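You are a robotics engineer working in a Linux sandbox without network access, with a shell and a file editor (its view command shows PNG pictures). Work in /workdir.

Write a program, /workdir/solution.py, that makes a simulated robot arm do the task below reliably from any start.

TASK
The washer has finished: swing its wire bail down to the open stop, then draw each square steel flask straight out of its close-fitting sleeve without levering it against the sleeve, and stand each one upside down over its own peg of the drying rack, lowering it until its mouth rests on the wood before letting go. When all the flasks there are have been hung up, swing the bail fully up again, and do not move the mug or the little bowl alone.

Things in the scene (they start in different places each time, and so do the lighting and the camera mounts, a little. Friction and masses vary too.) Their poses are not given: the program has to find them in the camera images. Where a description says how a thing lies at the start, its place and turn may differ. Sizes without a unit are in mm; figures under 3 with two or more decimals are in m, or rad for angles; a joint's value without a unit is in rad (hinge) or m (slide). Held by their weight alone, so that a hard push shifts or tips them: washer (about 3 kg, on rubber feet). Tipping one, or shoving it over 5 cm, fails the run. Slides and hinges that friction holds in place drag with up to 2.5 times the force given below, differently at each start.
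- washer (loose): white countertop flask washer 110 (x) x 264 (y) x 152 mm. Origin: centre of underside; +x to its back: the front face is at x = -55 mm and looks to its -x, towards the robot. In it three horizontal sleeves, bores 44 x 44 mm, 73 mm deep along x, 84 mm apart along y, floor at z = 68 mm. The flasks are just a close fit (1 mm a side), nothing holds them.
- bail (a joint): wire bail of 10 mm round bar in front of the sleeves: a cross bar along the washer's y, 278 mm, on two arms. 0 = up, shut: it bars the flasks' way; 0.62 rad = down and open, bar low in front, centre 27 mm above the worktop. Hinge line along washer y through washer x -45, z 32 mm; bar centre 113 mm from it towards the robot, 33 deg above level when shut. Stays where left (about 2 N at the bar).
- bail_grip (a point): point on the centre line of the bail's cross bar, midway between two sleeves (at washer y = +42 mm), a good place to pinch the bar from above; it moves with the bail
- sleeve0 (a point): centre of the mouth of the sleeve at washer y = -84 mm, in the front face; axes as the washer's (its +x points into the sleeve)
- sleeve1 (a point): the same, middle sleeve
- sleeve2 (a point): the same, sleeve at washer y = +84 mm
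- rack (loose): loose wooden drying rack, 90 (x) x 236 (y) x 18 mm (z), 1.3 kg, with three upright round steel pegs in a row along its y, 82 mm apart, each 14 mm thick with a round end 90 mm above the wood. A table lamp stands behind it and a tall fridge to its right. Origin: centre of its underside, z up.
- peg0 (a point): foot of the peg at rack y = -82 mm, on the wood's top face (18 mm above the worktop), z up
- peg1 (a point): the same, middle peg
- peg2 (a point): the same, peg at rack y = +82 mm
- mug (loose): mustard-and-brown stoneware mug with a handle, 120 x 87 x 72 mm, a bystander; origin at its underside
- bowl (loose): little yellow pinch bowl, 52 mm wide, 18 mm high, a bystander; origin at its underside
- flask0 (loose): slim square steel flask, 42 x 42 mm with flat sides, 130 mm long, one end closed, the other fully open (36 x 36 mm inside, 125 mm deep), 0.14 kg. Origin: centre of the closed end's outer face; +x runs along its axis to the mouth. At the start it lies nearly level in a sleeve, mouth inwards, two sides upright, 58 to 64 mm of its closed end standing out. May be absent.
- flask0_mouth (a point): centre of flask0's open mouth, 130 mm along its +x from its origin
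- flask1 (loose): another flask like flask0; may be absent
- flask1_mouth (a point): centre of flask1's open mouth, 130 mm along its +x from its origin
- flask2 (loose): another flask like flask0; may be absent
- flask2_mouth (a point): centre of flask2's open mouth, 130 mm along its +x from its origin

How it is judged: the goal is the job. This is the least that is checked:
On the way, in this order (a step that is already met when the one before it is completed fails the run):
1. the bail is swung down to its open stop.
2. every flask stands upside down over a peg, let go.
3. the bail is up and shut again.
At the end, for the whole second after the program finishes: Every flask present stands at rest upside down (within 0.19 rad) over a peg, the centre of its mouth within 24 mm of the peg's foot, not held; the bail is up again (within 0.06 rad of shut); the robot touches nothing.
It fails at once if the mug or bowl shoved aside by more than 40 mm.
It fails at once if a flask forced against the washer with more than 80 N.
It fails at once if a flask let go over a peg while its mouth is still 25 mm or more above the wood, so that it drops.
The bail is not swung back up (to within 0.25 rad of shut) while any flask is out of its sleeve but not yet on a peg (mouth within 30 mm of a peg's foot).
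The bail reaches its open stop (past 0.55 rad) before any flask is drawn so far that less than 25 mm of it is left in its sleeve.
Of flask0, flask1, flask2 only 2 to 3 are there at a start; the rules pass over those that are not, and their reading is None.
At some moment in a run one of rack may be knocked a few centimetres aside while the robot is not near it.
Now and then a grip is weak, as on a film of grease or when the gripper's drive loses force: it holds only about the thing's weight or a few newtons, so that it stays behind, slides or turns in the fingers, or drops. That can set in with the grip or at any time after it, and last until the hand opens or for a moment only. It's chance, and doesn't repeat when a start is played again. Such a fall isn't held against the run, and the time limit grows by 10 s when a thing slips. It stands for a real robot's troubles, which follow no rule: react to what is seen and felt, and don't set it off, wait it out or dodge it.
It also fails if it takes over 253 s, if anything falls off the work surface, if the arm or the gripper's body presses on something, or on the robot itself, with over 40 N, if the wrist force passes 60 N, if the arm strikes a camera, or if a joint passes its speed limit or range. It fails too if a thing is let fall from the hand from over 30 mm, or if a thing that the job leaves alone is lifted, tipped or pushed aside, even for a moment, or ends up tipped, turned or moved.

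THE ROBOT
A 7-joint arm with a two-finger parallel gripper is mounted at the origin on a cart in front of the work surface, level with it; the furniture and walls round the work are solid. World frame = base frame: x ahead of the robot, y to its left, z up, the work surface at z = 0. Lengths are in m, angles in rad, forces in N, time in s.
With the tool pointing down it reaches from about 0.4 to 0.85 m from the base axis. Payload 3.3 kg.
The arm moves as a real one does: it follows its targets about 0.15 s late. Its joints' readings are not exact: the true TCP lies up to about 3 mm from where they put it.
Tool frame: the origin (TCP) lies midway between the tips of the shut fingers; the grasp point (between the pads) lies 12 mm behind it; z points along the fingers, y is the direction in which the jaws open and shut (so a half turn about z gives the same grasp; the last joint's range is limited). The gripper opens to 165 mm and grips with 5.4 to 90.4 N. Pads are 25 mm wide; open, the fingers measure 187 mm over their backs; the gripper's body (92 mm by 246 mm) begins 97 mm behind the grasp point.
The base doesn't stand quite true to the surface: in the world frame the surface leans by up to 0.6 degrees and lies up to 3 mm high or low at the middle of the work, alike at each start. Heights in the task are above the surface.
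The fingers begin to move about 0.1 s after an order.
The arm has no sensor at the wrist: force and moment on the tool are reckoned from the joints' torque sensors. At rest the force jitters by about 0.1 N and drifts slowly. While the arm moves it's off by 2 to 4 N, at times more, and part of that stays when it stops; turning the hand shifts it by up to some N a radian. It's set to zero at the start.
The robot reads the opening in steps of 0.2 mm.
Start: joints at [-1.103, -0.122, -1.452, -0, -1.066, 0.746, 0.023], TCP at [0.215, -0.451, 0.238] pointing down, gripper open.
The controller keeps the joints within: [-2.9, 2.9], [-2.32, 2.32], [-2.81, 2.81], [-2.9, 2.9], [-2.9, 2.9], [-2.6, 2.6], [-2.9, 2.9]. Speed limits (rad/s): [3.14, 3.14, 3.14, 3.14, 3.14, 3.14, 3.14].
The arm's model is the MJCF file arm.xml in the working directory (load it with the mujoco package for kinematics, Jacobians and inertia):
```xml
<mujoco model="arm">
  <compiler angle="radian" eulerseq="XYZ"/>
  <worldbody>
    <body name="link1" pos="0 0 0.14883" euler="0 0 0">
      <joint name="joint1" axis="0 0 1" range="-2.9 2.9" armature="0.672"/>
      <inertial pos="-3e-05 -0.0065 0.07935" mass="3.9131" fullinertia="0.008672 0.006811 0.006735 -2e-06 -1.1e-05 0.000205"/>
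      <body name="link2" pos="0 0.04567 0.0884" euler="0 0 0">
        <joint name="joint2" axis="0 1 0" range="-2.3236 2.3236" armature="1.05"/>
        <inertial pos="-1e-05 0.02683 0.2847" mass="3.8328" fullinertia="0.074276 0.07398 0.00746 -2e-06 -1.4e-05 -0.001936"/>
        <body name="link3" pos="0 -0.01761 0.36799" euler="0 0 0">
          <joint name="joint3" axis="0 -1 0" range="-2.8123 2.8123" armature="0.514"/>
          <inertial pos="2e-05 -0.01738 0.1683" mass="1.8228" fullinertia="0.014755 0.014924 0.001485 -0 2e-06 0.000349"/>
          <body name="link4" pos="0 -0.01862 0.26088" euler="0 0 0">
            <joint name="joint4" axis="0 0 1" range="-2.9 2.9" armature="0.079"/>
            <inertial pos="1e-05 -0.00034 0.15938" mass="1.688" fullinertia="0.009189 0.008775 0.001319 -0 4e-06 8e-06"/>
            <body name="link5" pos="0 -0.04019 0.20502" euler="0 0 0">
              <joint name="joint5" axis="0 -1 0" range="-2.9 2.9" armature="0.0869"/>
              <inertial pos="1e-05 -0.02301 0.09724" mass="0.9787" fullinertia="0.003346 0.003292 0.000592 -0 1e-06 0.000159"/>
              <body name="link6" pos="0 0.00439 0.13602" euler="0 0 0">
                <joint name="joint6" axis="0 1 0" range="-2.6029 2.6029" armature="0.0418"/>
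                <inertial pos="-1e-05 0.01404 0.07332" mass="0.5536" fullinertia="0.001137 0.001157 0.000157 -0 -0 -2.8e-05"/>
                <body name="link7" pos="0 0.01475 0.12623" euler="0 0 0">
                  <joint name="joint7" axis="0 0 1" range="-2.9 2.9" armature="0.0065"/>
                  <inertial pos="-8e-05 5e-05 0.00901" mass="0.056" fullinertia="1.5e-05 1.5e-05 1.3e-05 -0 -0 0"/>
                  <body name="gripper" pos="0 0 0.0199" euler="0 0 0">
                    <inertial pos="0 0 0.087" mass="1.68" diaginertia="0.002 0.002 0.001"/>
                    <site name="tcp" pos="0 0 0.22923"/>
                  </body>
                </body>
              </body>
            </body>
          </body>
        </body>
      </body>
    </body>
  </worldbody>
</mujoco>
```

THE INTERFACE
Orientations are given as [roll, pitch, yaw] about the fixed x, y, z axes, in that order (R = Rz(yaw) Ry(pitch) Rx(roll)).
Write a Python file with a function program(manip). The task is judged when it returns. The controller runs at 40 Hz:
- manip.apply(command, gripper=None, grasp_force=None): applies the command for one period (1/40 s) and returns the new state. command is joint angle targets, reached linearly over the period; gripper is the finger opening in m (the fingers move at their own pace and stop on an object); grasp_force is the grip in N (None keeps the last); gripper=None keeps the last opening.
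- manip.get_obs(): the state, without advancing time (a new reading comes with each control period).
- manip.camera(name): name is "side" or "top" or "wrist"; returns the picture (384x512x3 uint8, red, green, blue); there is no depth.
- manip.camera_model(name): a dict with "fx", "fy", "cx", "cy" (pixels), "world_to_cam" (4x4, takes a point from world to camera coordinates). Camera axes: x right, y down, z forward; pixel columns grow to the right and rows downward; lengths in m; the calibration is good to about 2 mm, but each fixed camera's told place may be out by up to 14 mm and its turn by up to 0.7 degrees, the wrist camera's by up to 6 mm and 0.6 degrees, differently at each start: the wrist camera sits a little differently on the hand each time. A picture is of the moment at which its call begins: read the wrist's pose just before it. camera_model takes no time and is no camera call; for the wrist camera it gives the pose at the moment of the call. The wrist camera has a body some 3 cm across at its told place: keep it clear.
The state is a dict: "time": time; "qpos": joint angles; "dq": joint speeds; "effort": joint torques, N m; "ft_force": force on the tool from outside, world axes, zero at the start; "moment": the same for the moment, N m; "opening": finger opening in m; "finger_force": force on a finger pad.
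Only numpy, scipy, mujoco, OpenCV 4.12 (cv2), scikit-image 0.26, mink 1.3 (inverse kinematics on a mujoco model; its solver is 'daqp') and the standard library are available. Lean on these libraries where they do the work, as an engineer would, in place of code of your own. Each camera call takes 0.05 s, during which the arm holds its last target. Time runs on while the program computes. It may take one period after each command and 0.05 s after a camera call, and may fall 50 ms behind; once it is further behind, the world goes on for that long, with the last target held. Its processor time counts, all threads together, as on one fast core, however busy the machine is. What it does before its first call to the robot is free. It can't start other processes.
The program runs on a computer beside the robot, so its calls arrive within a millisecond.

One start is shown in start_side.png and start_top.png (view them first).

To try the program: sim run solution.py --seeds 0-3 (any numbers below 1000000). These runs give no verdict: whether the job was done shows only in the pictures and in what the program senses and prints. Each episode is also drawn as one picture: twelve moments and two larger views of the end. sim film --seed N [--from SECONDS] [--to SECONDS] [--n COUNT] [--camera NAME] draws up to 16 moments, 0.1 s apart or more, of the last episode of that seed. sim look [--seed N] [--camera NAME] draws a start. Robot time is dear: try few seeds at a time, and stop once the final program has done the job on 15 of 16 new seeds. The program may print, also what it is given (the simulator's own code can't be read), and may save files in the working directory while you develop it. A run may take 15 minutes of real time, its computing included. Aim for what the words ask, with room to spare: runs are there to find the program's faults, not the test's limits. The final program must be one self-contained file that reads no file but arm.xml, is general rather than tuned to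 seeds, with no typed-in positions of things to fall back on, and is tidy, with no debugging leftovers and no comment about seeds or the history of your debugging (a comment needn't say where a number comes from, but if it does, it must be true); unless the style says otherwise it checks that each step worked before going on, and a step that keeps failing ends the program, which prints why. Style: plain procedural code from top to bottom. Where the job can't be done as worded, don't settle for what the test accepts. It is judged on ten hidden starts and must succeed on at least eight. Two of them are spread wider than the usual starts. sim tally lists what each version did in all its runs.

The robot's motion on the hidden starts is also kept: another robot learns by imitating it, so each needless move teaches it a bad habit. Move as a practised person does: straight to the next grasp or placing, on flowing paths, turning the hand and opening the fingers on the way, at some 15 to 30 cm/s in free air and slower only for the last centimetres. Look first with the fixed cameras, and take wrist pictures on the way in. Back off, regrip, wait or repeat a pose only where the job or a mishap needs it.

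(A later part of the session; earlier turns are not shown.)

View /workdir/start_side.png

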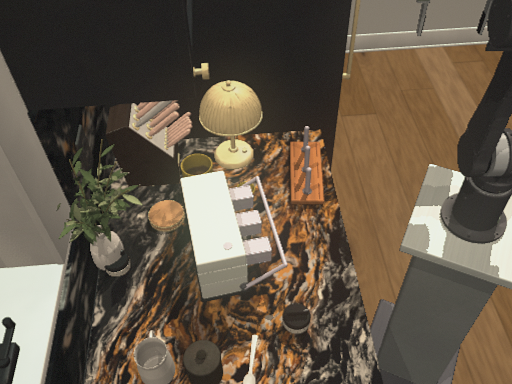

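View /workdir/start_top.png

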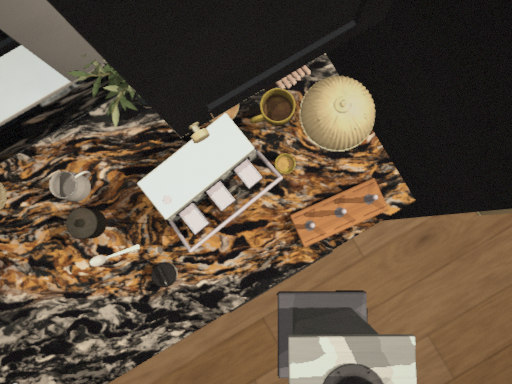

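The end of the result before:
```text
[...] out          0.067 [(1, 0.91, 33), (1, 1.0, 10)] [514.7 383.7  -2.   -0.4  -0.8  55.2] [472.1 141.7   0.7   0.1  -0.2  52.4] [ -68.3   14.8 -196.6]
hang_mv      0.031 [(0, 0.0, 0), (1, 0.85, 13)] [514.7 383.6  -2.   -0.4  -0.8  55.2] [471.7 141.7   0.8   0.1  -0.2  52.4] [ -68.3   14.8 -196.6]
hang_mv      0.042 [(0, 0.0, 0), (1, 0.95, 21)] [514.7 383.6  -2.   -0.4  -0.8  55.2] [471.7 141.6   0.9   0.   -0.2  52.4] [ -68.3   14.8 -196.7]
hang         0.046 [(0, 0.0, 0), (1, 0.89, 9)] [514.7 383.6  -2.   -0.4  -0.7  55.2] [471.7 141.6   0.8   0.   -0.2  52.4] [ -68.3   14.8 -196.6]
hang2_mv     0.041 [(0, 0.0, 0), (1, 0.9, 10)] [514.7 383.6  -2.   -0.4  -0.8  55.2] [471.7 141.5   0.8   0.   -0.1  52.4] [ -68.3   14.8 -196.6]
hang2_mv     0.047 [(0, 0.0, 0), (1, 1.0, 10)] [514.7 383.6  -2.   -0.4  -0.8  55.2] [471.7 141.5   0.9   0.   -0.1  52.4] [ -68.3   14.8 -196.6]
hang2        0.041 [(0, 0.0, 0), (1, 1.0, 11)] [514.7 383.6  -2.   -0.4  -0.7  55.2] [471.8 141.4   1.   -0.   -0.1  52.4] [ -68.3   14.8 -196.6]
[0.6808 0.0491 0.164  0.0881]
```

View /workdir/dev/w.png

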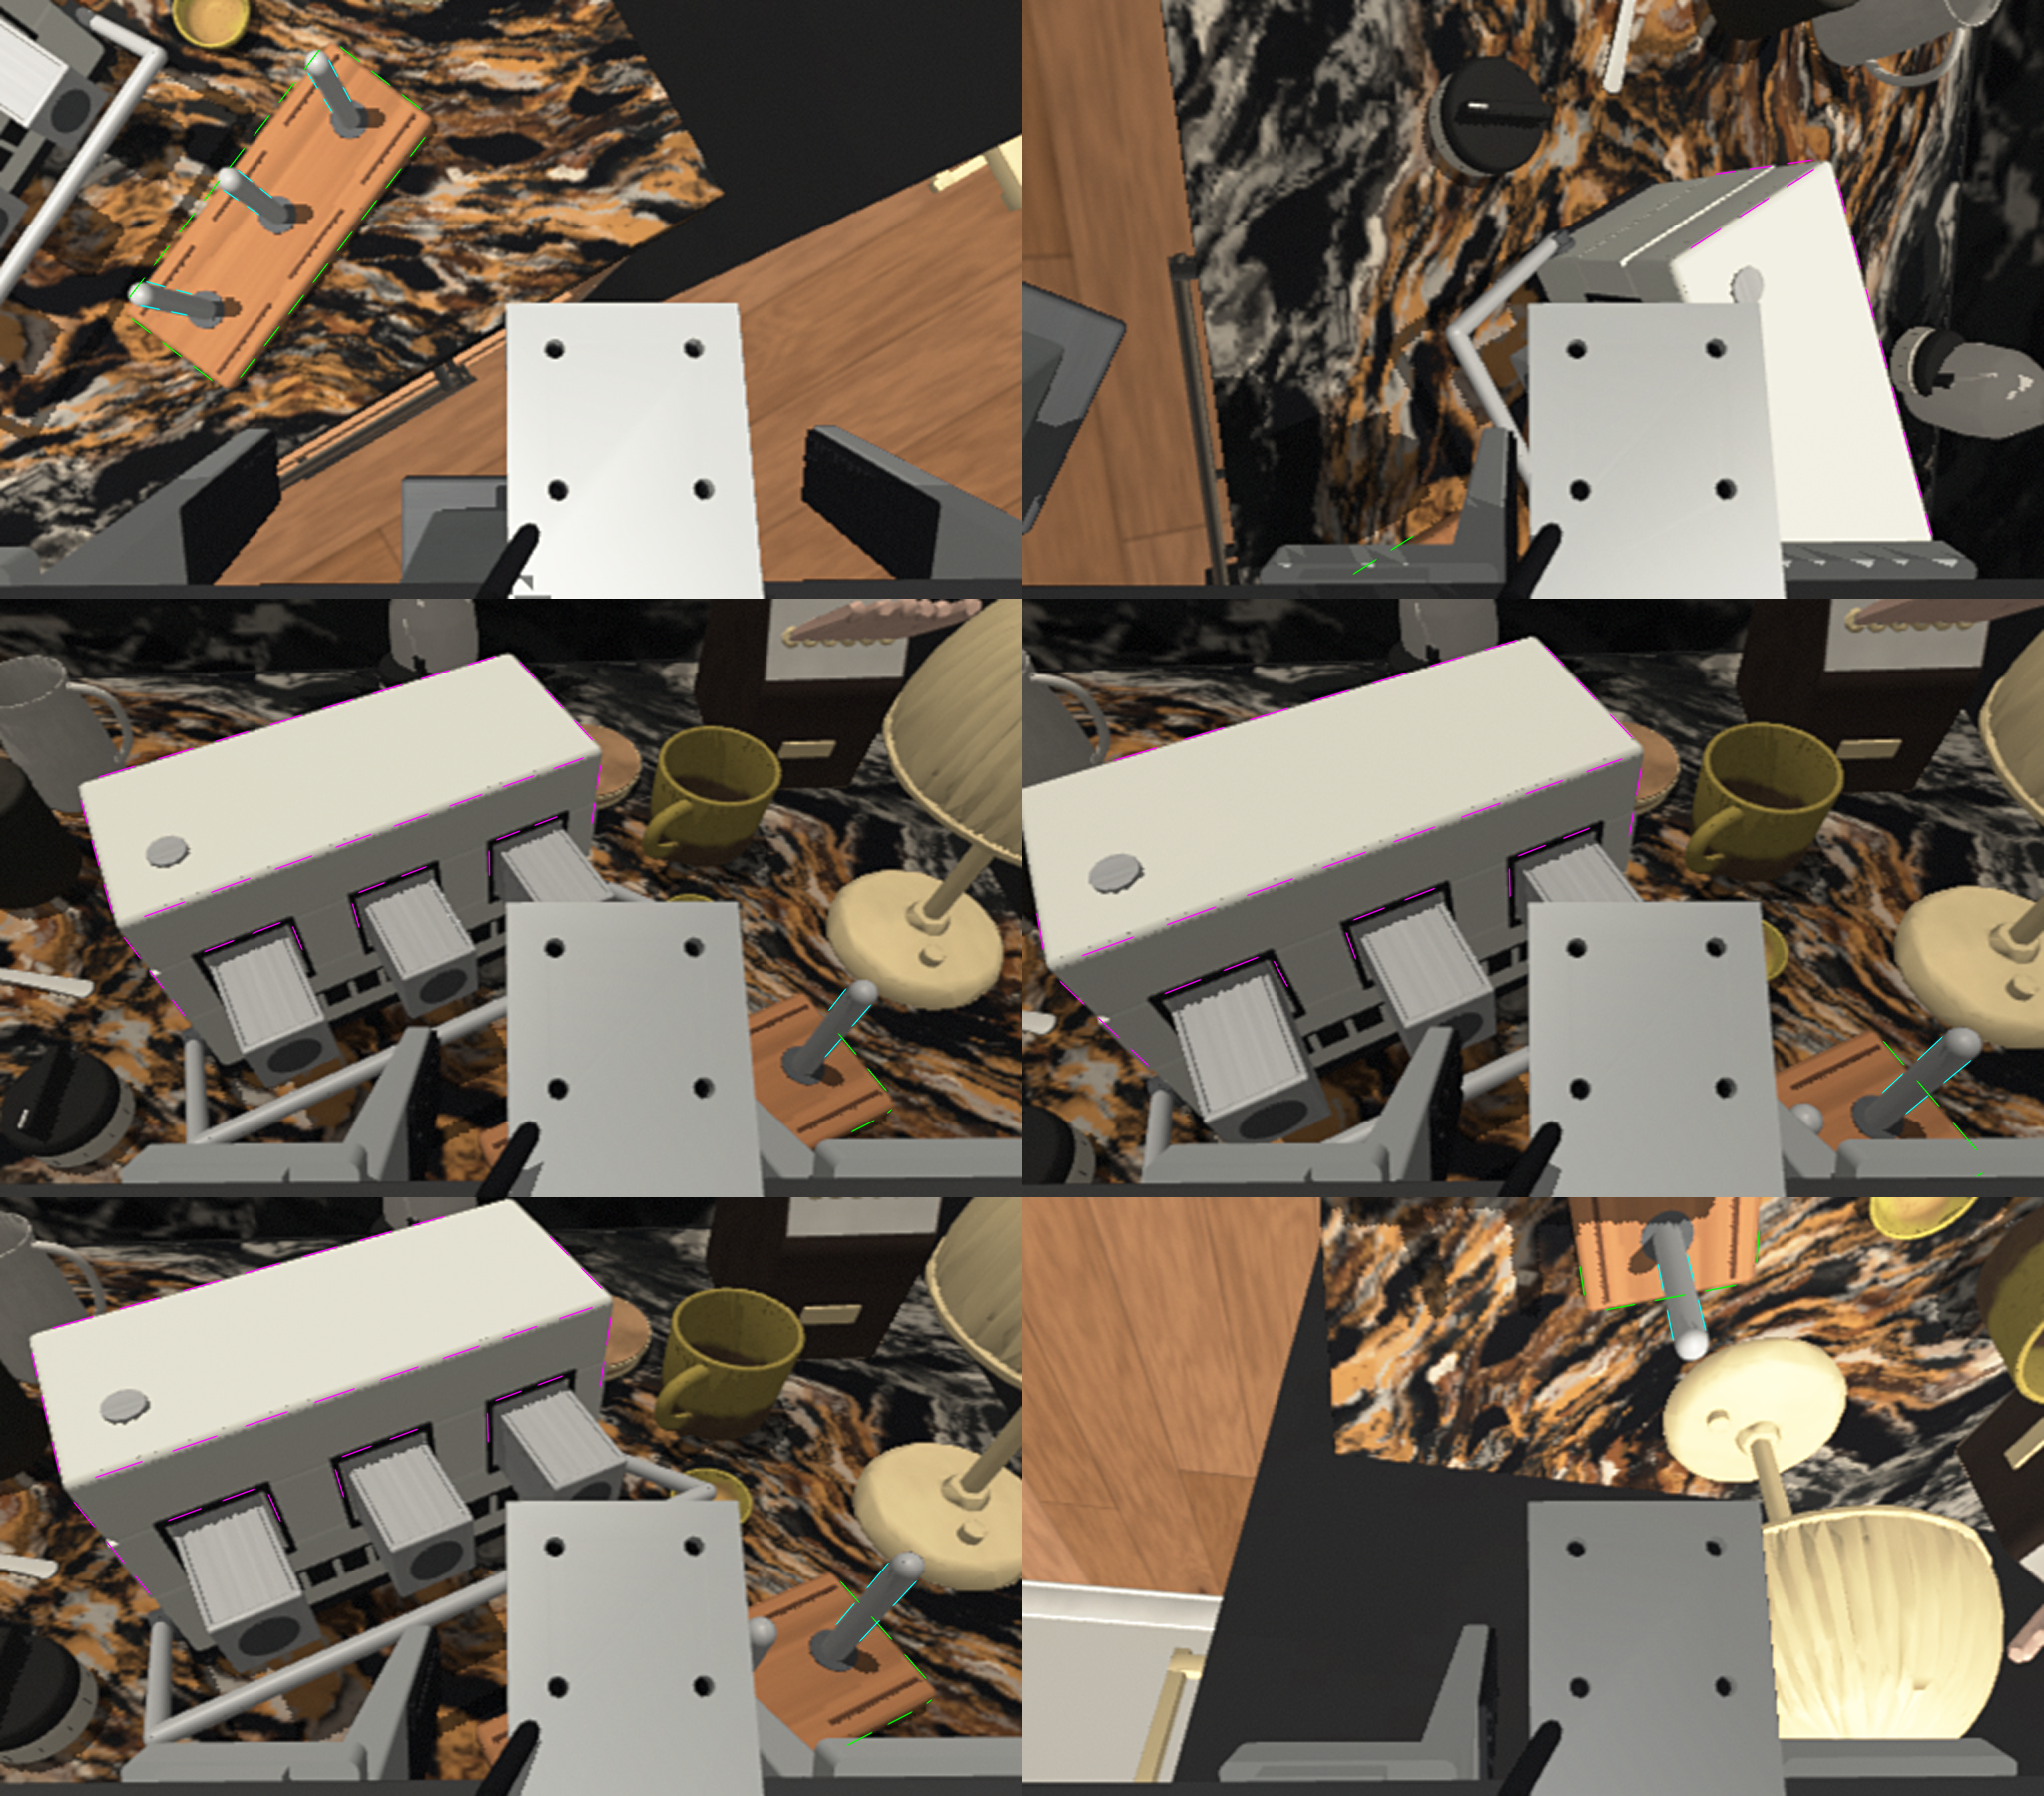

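```bash
cd /workdir; cat > /tmp/e2.py <<'E'
import sys;sys.path.insert(0,'/workdir/dev');from ed import *
f='/workdir/solution.py'
open(f,'w').write(open('/workdir/dev/p1_head.py').read())
rep(f,'BEZEL_HALF = 0.025','BEZEL_HALF = 0.026')
rep(f,'from types import','from itertools import permutations, product\nfrom types import')
rep(f,'''# The filter's state''','''# A grip on a flask is [along, up, tilt]: the grasp point in the flask's frame, and the
# angle between the fingers and the flask's axis.
GRIP_ALONG, GRIP_UP = 0.030, -0.003
TILTS = np.radians([45, 37, 53, 61])
FLASK_OPENING, FLASK_FORCE = 0.064, 45.0
BAIL_OPENING, BAIL_FORCE = 0.028, 20.0
DRAW = 0.082
HOVER = PEG_TIP + 0.022

METRIC = np.array([1, 1, 1, 0.2, 0.2, 0.2])
SPEED, ACCELERATION, JOINT_SPEED = 0.28, 0.8, 2.2
ROOM = 0.03

# The filter's state''')
rep(f,'''        <geom type="box" contype="0" conaffinity="1" margin="0.02"/>
        <default class="moving"><geom contype="1" conaffinity="0"/></default>''','''        <geom type="box" contype="0" conaffinity="1"/>
        <default class="moving"><geom contype="1" conaffinity="0" margin="{ROOM}"/></default>''')
rep(f,'''          <geom pos="0 0 -0.112" size="0.016 0.123 0.015"/>''','''          <geom pos="0 0 -0.112" size="0.021 0.123 0.015"/>''')
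rep(f,'''def in_sleeve''','''def bar_centre(s, angle, y):
    return moved(bail_frame(s, angle), (-BAIL_ARM, y, 0))


def held_frame(grip):
    """The flask's pose in the hand's frame."""
    return np.linalg.inv(frame((grip[0], 0, grip[1]), (0, np.pi / 2 + grip[2], 0)))


def backed(pose, distance, up=0.0):
    """A hand pose drawn back along the fingers, and raised."""
    return pose + np.r_[(0, 0, up) - distance * hand_frame(pose)[:3, 2], 0, 0, 0]


def in_sleeve''')
rep(f,'put(s, "held", None if s.held is None else view.hand @ s.held)','put(s, "held", None if s.grip is None else view.hand @ held_frame(s.grip))')
t=open(f).read();t=t[:t.index('def start(manip)')]
t+='''# ---------------------------------------------------------------- paths

def route(points, blend=0.08):
    """A dense path through hand poses, its corners rounded."""
    points, path = np.array(points), [points[0]]
    lengths = np.linalg.norm(np.diff(points, axis=0) * METRIC, axis=1) + 1e-9
    t = np.linspace(0, 1, 20)[:, None]
    for i in range(1, len(points) - 1):
        before, after = (points[i] + (points[j] - points[i]) * min(0.5, blend / length)
                         for j, length in ((i - 1, lengths[i - 1]), (i + 1, lengths[i])))
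        path.extend((1 - t) ** 2 * before + 2 * t * (1 - t) * points[i] + t ** 2 * after)
    path = np.array(path + [points[-1]])
    along = travelled(path)
    return resampled(path, along, np.linspace(0, along[-1], 5 + int(along[-1] / 0.002)))


def travelled(path):
    return np.r_[0, np.cumsum(np.linalg.norm(np.diff(path, axis=0) * METRIC, axis=1) + 1e-9)]


def resampled(path, old, new):
    return np.column_stack([np.interp(new, old, column) for column in path.T])


def timed(path, speed=SPEED, arrival=0.05, departure=0.1):
    """One pose per tick along a dense path: slower in bends and over the first and last centimetres."""
    along = travelled(path)
    bend = np.linalg.norm(np.gradient(np.gradient(path * METRIC, along, axis=0), along, axis=0), axis=1)
    limit = np.minimum.reduce([np.full(len(path), speed), np.sqrt(ACCELERATION / (bend + 1e-6)),
                               arrival + 4 * np.maximum(along[-1] - along - 0.008, 0), departure + 5 * along])
    limit[[0, -1]] = 0
    pace = np.sqrt((limit ** 2 + 2 * ACCELERATION * abs(along[:, None] - along)).min(axis=1))
    times = np.r_[0, np.cumsum(2 * np.diff(along) / (pace[1:] + pace[:-1]))]
    return resampled(path, times, np.linspace(0, times[-1], 2 + int(times[-1] / TICK))[1:])


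def crowding(s, poses, grip=None):
    """For each hand pose in the scene as arranged: a cost for being near things, and the smallest gap."""
    model, data, poses = s.scene.model, s.scene, np.atleast_2d(poses)
    turns = Rotation.from_euler("ZYZ", poses[:, 3:])
    held = frame((0, 0, 5)) if grip is None else held_frame(grip)
    states = np.c_[poses[:, :3], turns.as_quat(scalar_first=True),
                   poses[:, :3] + (held[:3, 3] if grip is None else turns.apply(held[:3, 3])),
                   (turns * Rotation.from_matrix(held[:3, :3])).as_quat(scalar_first=True)]
    gaps = np.full((len(poses), model.ngeom), ROOM)
    for state, gap in zip(states, gaps):
        data.qpos[:] = state
        mujoco.mj_kinematics(model, data)
        mujoco.mj_collision(model, data)
        if data.ncon:
            np.minimum.at(gap, data.contact.geom.min(axis=1), data.contact.dist)
    return (((ROOM - gaps) / 0.012) ** 3).sum(axis=1), gaps.min(axis=1)


def clear_route(s, head, tail, grip=None):
    """Waypoints from `head` to `tail`, over a rise between them if that is worth its length; and their cost."""
    middle, options = (head[-1] + tail[0]) / 2, []
    inward = np.r_[-unit(middle[:2]), 0, 0, 0, 0]
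    for rise, back in ((0, 0), (0.04, 0), (0.08, 0), (0.04, 0.05), (0.13, 0), (0.1, 0.06)):
        points = [*head, *([middle + back * inward + [0, 0, rise, 0, 0, 0]] if rise else []), *tail]
        path = route(points)
        near, _ = crowding(s, path[::8], grip)
        options.append((0.2 * near.sum() + 20 * travelled(path)[-1], points))
        if near[3:-3].max(initial=0) < 2:
            break
    return min(options, key=lambda option: option[0])[::-1]


def solve_joints(s, joints, pose, rounds=2):
    s.joints.update(joints)
    s.tasks[0].set_target(mink.SE3.from_matrix(hand_frame(pose) @ frame((0, 0, GRASP_TO_TCP))))
    for _ in range(rounds):
        s.joints.integrate_inplace(mink.solve_ik(s.joints, s.tasks, 1.0, "daqp", 1e-4, limits=s.limits), 1.0)
    return s.joints.q


def reachable(s, points):
    """Whether the arm can follow these waypoints from where it is, without a jump."""
    joints = s.target
    for pose in route(points)[::-20][::-1]:
        last, joints = joints, solve_joints(s, joints, pose, 3)
        if np.linalg.norm(s.tasks[0].compute_error(s.joints)) > 0.004 or abs(joints - last).max() > 0.9:
            return False
    return True


# ---------------------------------------------------------------- moving

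def follow(s, poses, stop=None):
    """Command one pose per tick. True if `stop` ended the move early."""
    for pose in poses:
        joints = solve_joints(s, s.target, pose)
        steps = int(abs(joints - s.target).max() / (JOINT_SPEED * TICK)) + 1
        for command in np.linspace(s.target, joints, steps + 1)[1:]:
            s.obs = s.manip.apply(command, s.opening, s.force)
        s.target, s.hand = joints, pose
        if stop and stop():
            return True
    return False


def move(s, points, stop=None, **pace):
    return follow(s, timed(route([s.hand, *points]), **pace), stop)


def settle(s, tolerance=0.001):
    """Let the arm catch up with its target."""
    follow(s, [s.hand] * 16, lambda: np.linalg.norm(measured_hand(s)[:3, 3] - s.hand[:3]) < tolerance)


def approach(s, points, goal, looks):
    """Follow waypoints, pausing for nothing. Each look is (distance left, action); `goal` re-aims after it."""
    poses = timed(route(points))
    for distance, action in looks:
        count = max(0, np.sum(travelled(poses[::-1]) > distance))
        follow(s, poses[:count])
        action()
        poses = poses[count:]
        ramp = np.clip(np.arange(1, len(poses) + 1) / max(1, 0.6 * len(poses)), 0, 1)
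        poses = poses + (ramp ** 2 * (3 - 2 * ramp))[:, None] * (goal() - poses[-1])
    follow(s, poses)


def close_on(s, width, force):
    """Shut the fingers. True if they stop on something about `width` thick."""
    s.opening, s.force, last = 0.0, force, []
    for _ in range(40):
        follow(s, [s.hand])
        last.append(s.obs["opening"])
        if len(last) > 6 and last[-1] < width + 0.012 and last[-3] - last[-1] < 0.0003:
            break
    return abs(s.obs["opening"] - width) < 0.004


def let_go(s, opening):
    s.opening, s.grip = opening, None
    follow(s, [s.hand] * 30, lambda: s.obs["opening"] > opening - 0.008)


def look(s, camera, *bodies):
    """Take a picture and refine the bodies with it; the arm's own error shifts them a little each time."""
    view, found = take_picture(s, camera), []
    for body in bodies:
        loosen(s, body, [0.0008] * 3 + [0.001, 0.001, 0.002])
        s.support=(0,0)
        found.append(refine(s, view, body))
        print(f"{s.obs['time']:.1f}", camera, body, found[-1], np.round(s.support,2), (s.pose[body][:3,3]*1000).round(1), np.degrees(heading(s.pose[body])).round(2))
    return view, all(found)


# ---------------------------------------------------------------- the bail

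def bail_pose(s, angle, y, lean):
    """The hand pinching the bar, leaning away from the washer."""
    return backed(np.r_[bar_centre(s, angle, y), heading(s.pose["washer"]), np.pi - lean, -np.pi / 2], 0.002)


def choose_pinch(s):
    """Where along the bar, and how far leaning, the hand has most room for the whole swing."""
    arrange(s, BAIL_OPENING)
    options = list(product((0.042, -0.042) if s.sleeves else (0.042, 0.09, -0.042), np.radians([22, 28, 16])))
    costs = [crowding(s, [bail_pose(s, angle, *option) for angle in (0, 0.3, BAIL_OPEN)])[0].sum() + 0.3 * i
             for i, option in enumerate(options)]
    return options[np.argmin(costs)]


def swing_bail(s, angle, end, lead, looks=()):
    """Pinch the bar at `angle`, swing it to its stop at `end` and let go. Returns the angle it is seen at."""
    pinch = choose_pinch(s)
    def goal():
        return bail_pose(s, angle, *pinch)
    points, _ = clear_route(s, [s.hand, *lead], [backed(goal(), 0.07), goal()])
    s.opening = BAIL_OPENING
    approach(s, points, goal, [*looks, (0.07, lambda: look(s, "wrist", "washer"))])
    settle(s, 0.002)
    if close_on(s, 2 * BAIL_RADIUS, BAIL_FORCE):
        arc = [bail_pose(s, a, *pinch) for a in np.linspace(angle, end + 0.012 * np.sign(end - angle), 40)]
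        follow(s, timed(np.array(arc), speed=0.12, arrival=0.04))
        settle(s, 0.002)
    print("bail", pinch, s.obs["opening"])
    s.opening = BAIL_OPENING
    angle = bail_angle(s, [take_picture(s, name) for name in ("side", "wrist")])
    print("bail angle", angle)
    let_go(s, BAIL_OPENING)
    return angle


# ---------------------------------------------------------------- the flasks

def draw_pose(s, sleeve, grip, drawn=0.0):
    point = moved(in_sleeve(s, sleeve), (grip[0] - drawn, 0, grip[1]))
    return np.r_[point, heading(s.pose["washer"]), np.pi / 2 + grip[2], 0]


def hang_pose(s, peg, grip, turn, height):
    """The hand holding a flask upside down, its mouth `height` above the rack's underside, over a peg."""
    x, y, z = moved(s.pose["rack"], (0, PEG_Y[peg], height))
    return np.array([x + grip[1] * np.cos(turn), y + grip[1] * np.sin(turn), z + FLASK_LENGTH - grip[0],
                     turn, np.pi + grip[2], 0])


def hang_options(s, peg, grip, start, step=10):
    """Headings for the hand over a peg, with their costs. The hand never leans away from the robot."""
    x, y, _ = moved(s.pose["rack"], (0, PEG_Y[peg], 0))
    turns = start + np.radians(np.arange(-190, 171, step))
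    turns = turns[np.sin(grip[2]) * np.cos(turns - np.arctan2(y, x)) < 0.25 - 0.7 * abs(np.sin(grip[2]))]
    near = crowding(s, [hang_pose(s, peg, grip, turn, height) for turn in turns for height in (PEG_FOOT, 0.07, HOVER)])
    return list(zip(near[0].reshape(-1, 3).max(axis=1) + 1.5 * abs(turns - start), turns))


def choose_peg(s, count):
    """The peg to fill next, looking ahead to the `count` flasks that are still to be hung."""
    grip, start, costs = (GRIP_ALONG, GRIP_UP, TILTS[0]), heading(s.pose["washer"]), {}
    orders = list(permutations(sorted({0, 1, 2} - set(s.pegs)), count))
    for peg, filled in {(order[i], frozenset(order[:i])) for order in orders for i in range(count)}:
        arrange(s, FLASK_OPENING, [], {**s.pegs, **dict.fromkeys(filled, 0.0)})
        costs[peg, filled] = min(hang_options(s, peg, grip, start, 15))[0]
    def total(order):
        first = moved(s.pose["rack"], (0, PEG_Y[order[0]], 0))
        return (sum(costs[order[i], frozenset(order[:i])] for i in range(count))
                - 10 * np.linalg.norm(first - s.pose["washer"][:3, 3]))
    return min(orders, key=total)[0]


def choose_grip(s, sleeve, peg):
    """The tilt of the fingers that leaves most room both at the sleeve and over the peg."""
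    arrange(s, FLASK_OPENING, [i for i in s.sleeves if i != sleeve])
    options = []
    for rank, tilt in enumerate(TILTS):
        grip = np.array([GRIP_ALONG, GRIP_UP, tilt])
        drawing = crowding(s, [draw_pose(s, sleeve, grip, drawn) for drawn in (0, DRAW / 2, DRAW)])[0].max()
        options.append((drawing + min(hang_options(s, peg, grip, heading(s.pose["washer"])))[0] + 0.7 * rank, rank))
    return np.array([GRIP_ALONG, GRIP_UP, TILTS[min(options)[1]]])


def plan_carry(s, peg, head):
    """Waypoints that bring the held flask over a peg."""
    arrange(s, FLASK_OPENING)
    for _, turn in sorted(hang_options(s, peg, s.grip, head[-1][3])):
        hover = hang_pose(s, peg, s.grip, turn, HOVER)
        if reachable(s, [s.hand, *head, hover, hang_pose(s, peg, s.grip, turn, PEG_FOOT)]):
            arrange(s, FLASK_WIDTH)
            return clear_route(s, head, [hover + [0, 0, 0.03, 0, 0, 0], hover], s.grip)[0]
    raise RuntimeError("no way to bring the flask over a peg")


def draw_flask(s, sleeve, peg, lead):
    grip = choose_grip(s, sleeve, peg)
    def goal():
        return draw_pose(s, sleeve, grip)
    arrange(s, FLASK_OPENING)
    points, _ = clear_route(s, [s.hand, *lead], [backed(goal(), 0.06), goal()])
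    def opened():
        s.opening = FLASK_OPENING
    approach(s, points, goal, [(travelled(route(points))[-1] - 0.06, opened), (0.055, lambda: look(s, "wrist", "washer"))])
    settle(s, 0.003)
    look(s, "wrist", "washer")
    move(s, [goal()])
    ok = close_on(s, FLASK_WIDTH, FLASK_FORCE)
    print("grip", ok, s.obs["opening"], np.degrees(grip[2]))
    s.sleeves.remove(sleeve)
    s.grip = grip
    look(s, "top", "rack")
    out = draw_pose(s, sleeve, grip, DRAW)
    away = s.pose["washer"][:3, :3] @ (-0.012, 0, 0.07)
    points = plan_carry(s, peg, [out, out + np.r_[away, 0, 0.1, 0]])
    move(s, [out], speed=0.08, departure=0.03)
    settle(s, 0.004)
    for c in ("wrist","top","side"): take_picture(s, c)
    return points


def hang_flask(s, peg, points):
    turn = points[-1][3]
    move(s, points[1:], arrival=0.1)
    settle(s, 0.004)
    look(s, "wrist", "rack")
    for c in ("top","side"): take_picture(s, c)
    move(s, [hang_pose(s, peg, s.grip, turn, height) for height in (PEG_TIP + 0.008, PEG_FOOT - 0.003)], speed=0.15, arrival=0.025)
    settle(s)
    print("hang", peg, np.degrees(turn))
    let_go(s, FLASK_OPENING)
    s.pegs[peg] = turn - heading(s.pose["rack"])
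    take_picture(s, "wrist")


# ---------------------------------------------------------------- the job

def start(manip):
    cv2.setNumThreads(1)
    model = mujoco.MjModel.from_xml_path("arm.xml")
    posture = mink.PostureTask(model, cost=0.002 * np.array([0, 1, 1.5, 1, 0.7, 0.5, 0.2]))
    posture.set_target(np.array([0, 0, -1.7, 0, -1.2, 0, 0]))
    s = SimpleNamespace(manip=manip, joints=mink.Configuration(model), pose={}, sleeves=[], pegs={}, grip=None,
                        covariance=1e-10 * np.eye(30), opening=None, force=None,
                        tasks=[mink.FrameTask("tcp", "site", 1.0, 0.5), posture],
                        limits=[mink.ConfigurationLimit(model, min_distance_from_limits=0.04)])
    build_scene(s)
    s.obs = manip.get_obs()
    s.target, hand = s.obs["qpos"], measured_hand(s)
    s.hand = np.r_[hand[:3, 3], np.arctan2(-hand[0, 1], hand[1, 1]), np.pi, 0]
    return s


def survey(s):
    top, side, wrist = (take_picture(s, name) for name in ("top", "side", "wrist"))
    for name in ("top", "side"):
        loosen(s, name, [0.008] * 3 + [0.007] * 3)
    loosen(s, "wrist", [0.003] * 3 + [0.004] * 3)
    calibrate_wrist(s, wrist)
    hue, saturation, value = top.hsv
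    s.pose["washer"] = find_top_face(s, top, (saturation < 0.24) & (value > 0.55), WASHER_BOX)
    s.pose["rack"] = find_top_face(s, top, top.channels[WOOD] * (value > 0.5), RACK_BOX, PEG_Y)
    for name in ("washer", "rack"):
        loosen(s, name, [0.02, 0.02, 0.0025, 0.005, 0.005, 0.04])
    s.log=[]
    for view in (top, side):
        for name in ("washer", "rack"):
            s.log.append((refine(s, view, name),round(s.support[0],2),s.support[1]))
    s.sleeves = filled_sleeves(s, (top, side))
    s.first = top, side
    map_surroundings(s, *s.first)


def lookout(s):
    """A pose on the way to the bail from which the wrist camera sees the rack and the washer."""
    x, y, _ = (s.pose["rack"][:3, 3] + s.pose["washer"][:3, 3]) / 2
    bearing = np.arctan2(y, x) - 0.1
    return np.array([0.34 * np.cos(bearing), 0.34 * np.sin(bearing), 0.27, bearing, np.radians(148), 0])


def program(manip):
    s = start(manip)
    survey(s)
    via = lookout(s)
    left = np.linalg.norm((via - bail_pose(s, 0, 0.042, 0.4)) * METRIC)
    swing_bail(s, 0.0, BAIL_OPEN, [via], [(left + 0.05, lambda: look(s, "wrist", "rack")), (left - 0.03, lambda: look(s, "wrist", "washer"))])
    map_surroundings(s, *s.first)
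    while s.sleeves:
        peg = choose_peg(s, len(s.sleeves))
        hang_flask(s, peg, draw_flask(s, s.sleeves[0], peg, [backed(s.hand, 0.07, 0.01)]))
    swing_bail(s, BAIL_OPEN, 0.0, [backed(s.hand, 0.07, 0.01)])
    move(s, [backed(s.hand, 0.08)])
    settle(s, 0.004)
    for c in ("wrist","top","side"): take_picture(s, c)
'''
open(f,'w').write(t)
E
python /tmp/e2.py; cat > dev/dry2.py <<'E'
import sys;sys.path.insert(0,'/workdir');from common import *
import solution as S,time,io,contextlib
class Mn:
    def __init__(s,d): s.d=d;s.q=d['obs']['qpos'];s.t=0;s.o=.165;s.log=[];s.last=time.process_time();s.stall=[];s.s=None
    def get_obs(s): return dict(qpos=s.q,time=s.t,opening=s.o,ft_force=np.zeros(3),finger_force=40)
    def apply(s,q,g=None,f=None):
        e=time.process_time()-s.last
        if e>.075: s.stall.append((round(s.t,1),round(e,2)))
        s.t+=.025
        if g is not None: s.o=g if g>0 else (.01 if f<30 else .042)
        st=s.s;
        if st is not None and 'rack' in st.pose and len(s.log)%3==0:
            S.arrange(st,s.o);gap=S.crowding(st,st.hand)[1][0];c=st.scene.contact;who=tuple(c.geom[c.dist.argmin()].tolist()) if st.scene.ncon else None
            fk(q);err=np.linalg.norm(fk(s.q)[:3,3]-(S.hand_frame(st.hand)@[0,0,.012,1])[:3]);s.gaps.append((gap,round(s.t,1),who,err,D.xpos[3][2],D.xpos[6].copy()))
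        s.log.append(q);s.q=q;s.last=time.process_time();return s.get_obs()
    def camera_model(s,c): return s.d[c+'_model']
    def camera(s,c): return s.d[c]
S.look=lambda s,c,*b:(None,True)
st0=S.start
for i in map(int,sys.argv[1:]) if len(sys.argv)>1 else range(16):
    m=Mn(ds[i]);m.gaps=[]
    def st(x): m.s=st0(x);return m.s
    S.start=st;o=io.StringIO()
    with contextlib.redirect_stdout(o): S.program(m)
    L=np.array(m.log);g=min(m.gaps,key=lambda g:g[0])
    print(i,'T%.1f'%m.t,'v',(abs(np.diff(L,axis=0)).max(0)*40).round(1),'min',L.min(0).round(1),'max',L.max(0).round(1),'gap',round(g[0],3),g[1:3],'err %.4f elbow %.2f'%(max(g[3] for g in m.gaps),min(g[4] for g in m.gaps)),'u %.2f'%max(g[5][:2]@[.866,.5] for g in m.gaps))
    print('    ',[' '.join(l.split()[k][:5] for k in (1,-1)) for l in o.getvalue().split('\n') if l[:4] in('hang','grip')],m.stall)
E
python dev/dry2.py
```

```text
0 T31.6 v [1.3 0.9 1.1 1.1 0.8 1.3 2.2] min [-1.1 -0.9 -2.5 -1.  -2.  -1.  -1.9] max [ 1.5 -0.1 -1.4  0.8 -1.1  0.7  2.1] gap -0.296 (31.1, (20, 37)) err 0.0020 elbow 0.46 u 0.43
     ['True 45.0', '1 -153.', 'True 53.0', '2 176.6'] [(0, 0.66), (5.9, 0.18), (8.7, 0.12), (15.1, 0.15), (19.3, 0.11), (25.7, 0.09)]
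1 T37.3 v [1.3 0.9 1.3 1.  0.6 1.3 2. ] min [-1.1 -0.9 -2.6 -0.8 -1.9 -0.8 -2.6] max [ 1.1  0.1 -1.3  1.  -1.1  0.7  0.1] gap -0.391 (9.8, (19, 45)) err 0.0000 elbow 0.46 u 0.55
     ['True 45.0', '0 125.0', 'True 45.0', '1 185.0', 'True 37.0', '2 195.0'] [(0, 0.69), (5.9, 0.2), (8.5, 0.09), (13.6, 0.13), (16.5, 0.1), (22.2, 0.12), (25.8, 0.16)]
2 T41.8 v [1.2 0.9 1.3 0.7 0.7 1.3 1.5] min [-1.1 -0.9 -2.6 -1.1 -2.  -0.6 -1.7] max [ 1.6  0.  -1.3  1.2 -1.1  0.9  1.6] gap -0.279 (16.6, (11, 39)) err 0.0000 elbow 0.46 u 0.47
     ['True 61.0', '0 -154.', 'True 61.0', '1 -154.', 'True 61.0', '2 165.6'] [(0, 0.63), (5.9, 0.22), (8.5, 0.15), (15.1, 0.16), (19.3, 0.16), (25.8, 0.14), (30.2, 0.1), (36.1, 0.08)]
3 T30.9 v [1.3 0.8 1.2 1.5 0.8 1.3 2.1] min [-1.1 -0.9 -2.6 -0.8 -2.  -0.9 -1.9] max [ 1.2 -0.1 -1.3  1.2 -1.   0.8  1.6] gap -0.273 (28.7, (35, 41)) err 0.0020 elbow 0.46 u 0.45
     ['True 61.0', '1 -147.', 'True 37.0', '2 162.6'] [(0, 0.66), (5.9, 0.18), (8.5, 0.14), (14.9, 0.13), (19.1, 0.13)]
4 T32.8 v [1.2 0.9 1.  2.  1.7 2.2 2. ] min [-1.1 -0.9 -2.4 -0.6 -2.6 -2.3 -1.7] max [ 1.2  0.  -1.2  1.1 -1.1  0.9  2.5] gap -0.272 (6.1, (32, 38)) err 0.0025 elbow 0.46 u 0.51
     ['True 61.0', '0 -143.', 'True 37.0', '2 -143.'] [(0, 0.59), (5.9, 0.19), (8.5, 0.23), (15.0, 0.12), (19.7, 0.19), (26.7, 0.09)]
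5 T41.9 v [1.4 1.1 1.3 1.1 1.2 1.6 2.2] min [-1.1 -1.1 -2.8 -1.2 -2.2 -1.  -1.8] max [ 1.7 -0.1 -1.4  1.1 -1.1  0.7  2.2] gap -0.287 (2.1, (21, 43)) err 0.0034 elbow 0.42 u 0.43
     ['True 37.0', '0 -156.', 'True 61.0', '1 -146.', 'True 61.0', '2 183.4'] [(0, 0.71), (5.9, 0.28), (8.5, 0.14), (14.9, 0.17), (19.0, 0.13), (25.3, 0.15), (29.4, 0.12), (35.8, 0.09)]
6 T41.3 v [1.2 0.7 0.9 0.6 0.9 1.2 1. ] min [-1.3 -0.9 -2.6 -0.4 -2.3 -0.7 -1.1] max [ 1.2 -0.1 -1.4  1.1 -1.1  0.7  1.6] gap -1.245 (28.3, (15, 43)) err 0.0000 elbow 0.46 u 0.47
     ['True 61.0', '0 -151.', 'True 61.0', '1 -151.', 'True 61.0', '2 -151.'] [(0, 0.65), (5.6, 0.22), (8.2, 0.13), (14.4, 0.15), (18.5, 0.12), (24.8, 0.11), (28.9, 0.13), (35.2, 0.09)]
7 T42.3 v [1.5 1.  1.1 1.  0.5 1.  2.2] min [-1.1 -0.9 -2.4 -1.1 -2.  -0.6 -2. ] max [ 1.7  0.  -1.3  0.8 -1.1  0.7  2.3] gap -0.392 (8.1, (16, 37)) err 0.0021 elbow 0.46 u 0.46
     ['True 45.0', '0 -153.', 'True 37.0', '1 -153.', 'True 37.0', '2 166.3'] [(0, 0.51), (6.0, 0.17), (8.8, 0.11), (15.0, 0.14), (19.1, 0.11), (25.4, 0.11), (29.5, 0.11), (36.3, 0.08)]
8 T31.4 v [1.2 0.8 0.9 0.6 0.7 1.2 1.3] min [-1.1 -0.9 -2.4 -0.4 -2.  -0.8 -1.2] max [ 0.9 -0.  -1.3  1.  -1.1  0.7  1.8] gap -0.519 (3.9, (32, 50)) err 0.0000 elbow 0.46 u 0.49
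     ['True 53.0', '1 -153.', 'True 53.0', '2 -143.'] [(0, 0.57), (5.9, 0.2), (8.5, 0.13), (14.9, 0.16), (19.0, 0.12), (25.2, 0.11)]
9 T41.7 v [1.4 1.  1.2 1.6 0.7 1.7 2.2] min [-1.1 -0.9 -2.7 -1.1 -2.  -1.1 -2.6] max [ 1.8 -0.1 -1.4  0.6 -1.1  0.7  2.2] gap -1.205 (3.1, (13, 40)) err 0.0033 elbow 0.46 u 0.44
     ['True 45.0', '0 168.9', 'True 37.0', '1 -151.', 'True 37.0', '2 -131.'] [(0, 0.57), (6.0, 0.21), (8.6, 0.15), (14.6, 0.15), (19.0, 0.12), (25.4, 0.13), (29.6, 0.12), (35.8, 0.1)]
10 T31.3 v [1.6 0.9 1.3 1.  0.9 1.4 2.2] min [-1.1 -0.9 -2.7 -1.2 -2.  -0.7 -1.7] max [ 1.5 -0.1 -1.4  1.2 -1.1  0.7  1.7] gap -1.095 (2.8, (14, 38)) err 0.0018 elbow 0.46 u 0.45
     ['True 61.0', '1 -154.', 'True 61.0', '2 175.8'] [(0, 0.45), (5.8, 0.17), (8.6, 0.1), (14.9, 0.13), (18.9, 0.09)]
11 T41.7 v [1.2 1.  1.3 0.7 0.9 1.4 1.6] min [-1.1 -0.9 -2.7 -1.1 -2.1 -0.6 -1.7] max [ 1.8 -0.1 -1.3  1.2 -1.1  0.8  1.7] gap -0.273 (39.5, (33, 39)) err 0.0000 elbow 0.46 u 0.45
     ['True 61.0', '1 -153.', 'True 61.0', '0 -153.', 'True 61.0', '2 176.3'] [(0, 0.6), (5.8, 0.2), (8.5, 0.15), (14.9, 0.15), (19.0, 0.12), (25.6, 0.12), (30.0, 0.1), (36.0, 0.08)]
12 T31.2 v [1.7 2.2 1.2 1.3 1.2 2.  2.2] min [-1.1 -1.3 -2.7 -1.  -2.  -0.8 -2.5] max [ 1.4  0.1 -1.3  1.  -1.1  0.7  1.7] gap -0.273 (29.0, (33, 39)) err 0.0018 elbow 0.35 u 0.51
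     ['True 53.0', '0 -149.', 'True 61.0', '2 200.8'] [(0, 0.52), (5.9, 0.15), (8.5, 0.16), (15.0, 0.14), (19.3, 0.14), (25.4, 0.09)]
13 T31.6 v [1.2 1.  1.2 1.6 0.8 1.4 2.2] min [-1.1 -0.9 -2.5 -0.5 -2.1 -0.8 -2.7] max [ 1.2 -0.1 -1.3  1.  -1.1  0.7  2. ] gap -0.322 (21.5, (15, 41)) err 0.0029 elbow 0.46 u 0.44
     ['True 53.0', '1 -148.', 'True 37.0', '2 201.7'] [(0, 0.63), (5.9, 0.2), (8.5, 0.16), (15.0, 0.12), (19.8, 0.1), (25.8, 0.08)]
14 T37.4 v [1.2 1.1 1.5 1.  1.  1.4 1.5] min [-1.1 -0.9 -2.7 -1.2 -2.  -0.8 -2.2] max [ 1.5  0.1 -1.3  1.1 -1.1  0.7  0.1] gap -0.304 (11.2, (22, 36)) err 0.0000 elbow 0.46 u 0.56
     ['True 37.0', '0 168.8', 'True 37.0', '2 128.8', 'True 61.0', '1 178.8'] [(0, 0.61), (5.8, 0.16), (8.4, 0.14), (14.0, 0.09), (22.8, 0.1), (25.7, 0.1), (31.6, 0.08)]
15 T31.1 v [1.2 0.9 1.1 1.  0.8 1.4 1.4] min [-1.1 -0.9 -2.5 -1.2 -2.1 -0.8 -1. ] max [ 1.7 -0.  -1.4  1.  -1.1  0.7  2.5] gap -0.315 (28.2, (11, 38)) err 0.0000 elbow 0.46 u 0.46
     ['True 53.0', '1 -150.', 'True 37.0', '2 -140.'] [(0, 0.62), (6.0, 0.2), (8.8, 0.12), (15.0, 0.13), (19.1, 0.19), (25.2, 0.09)]
```

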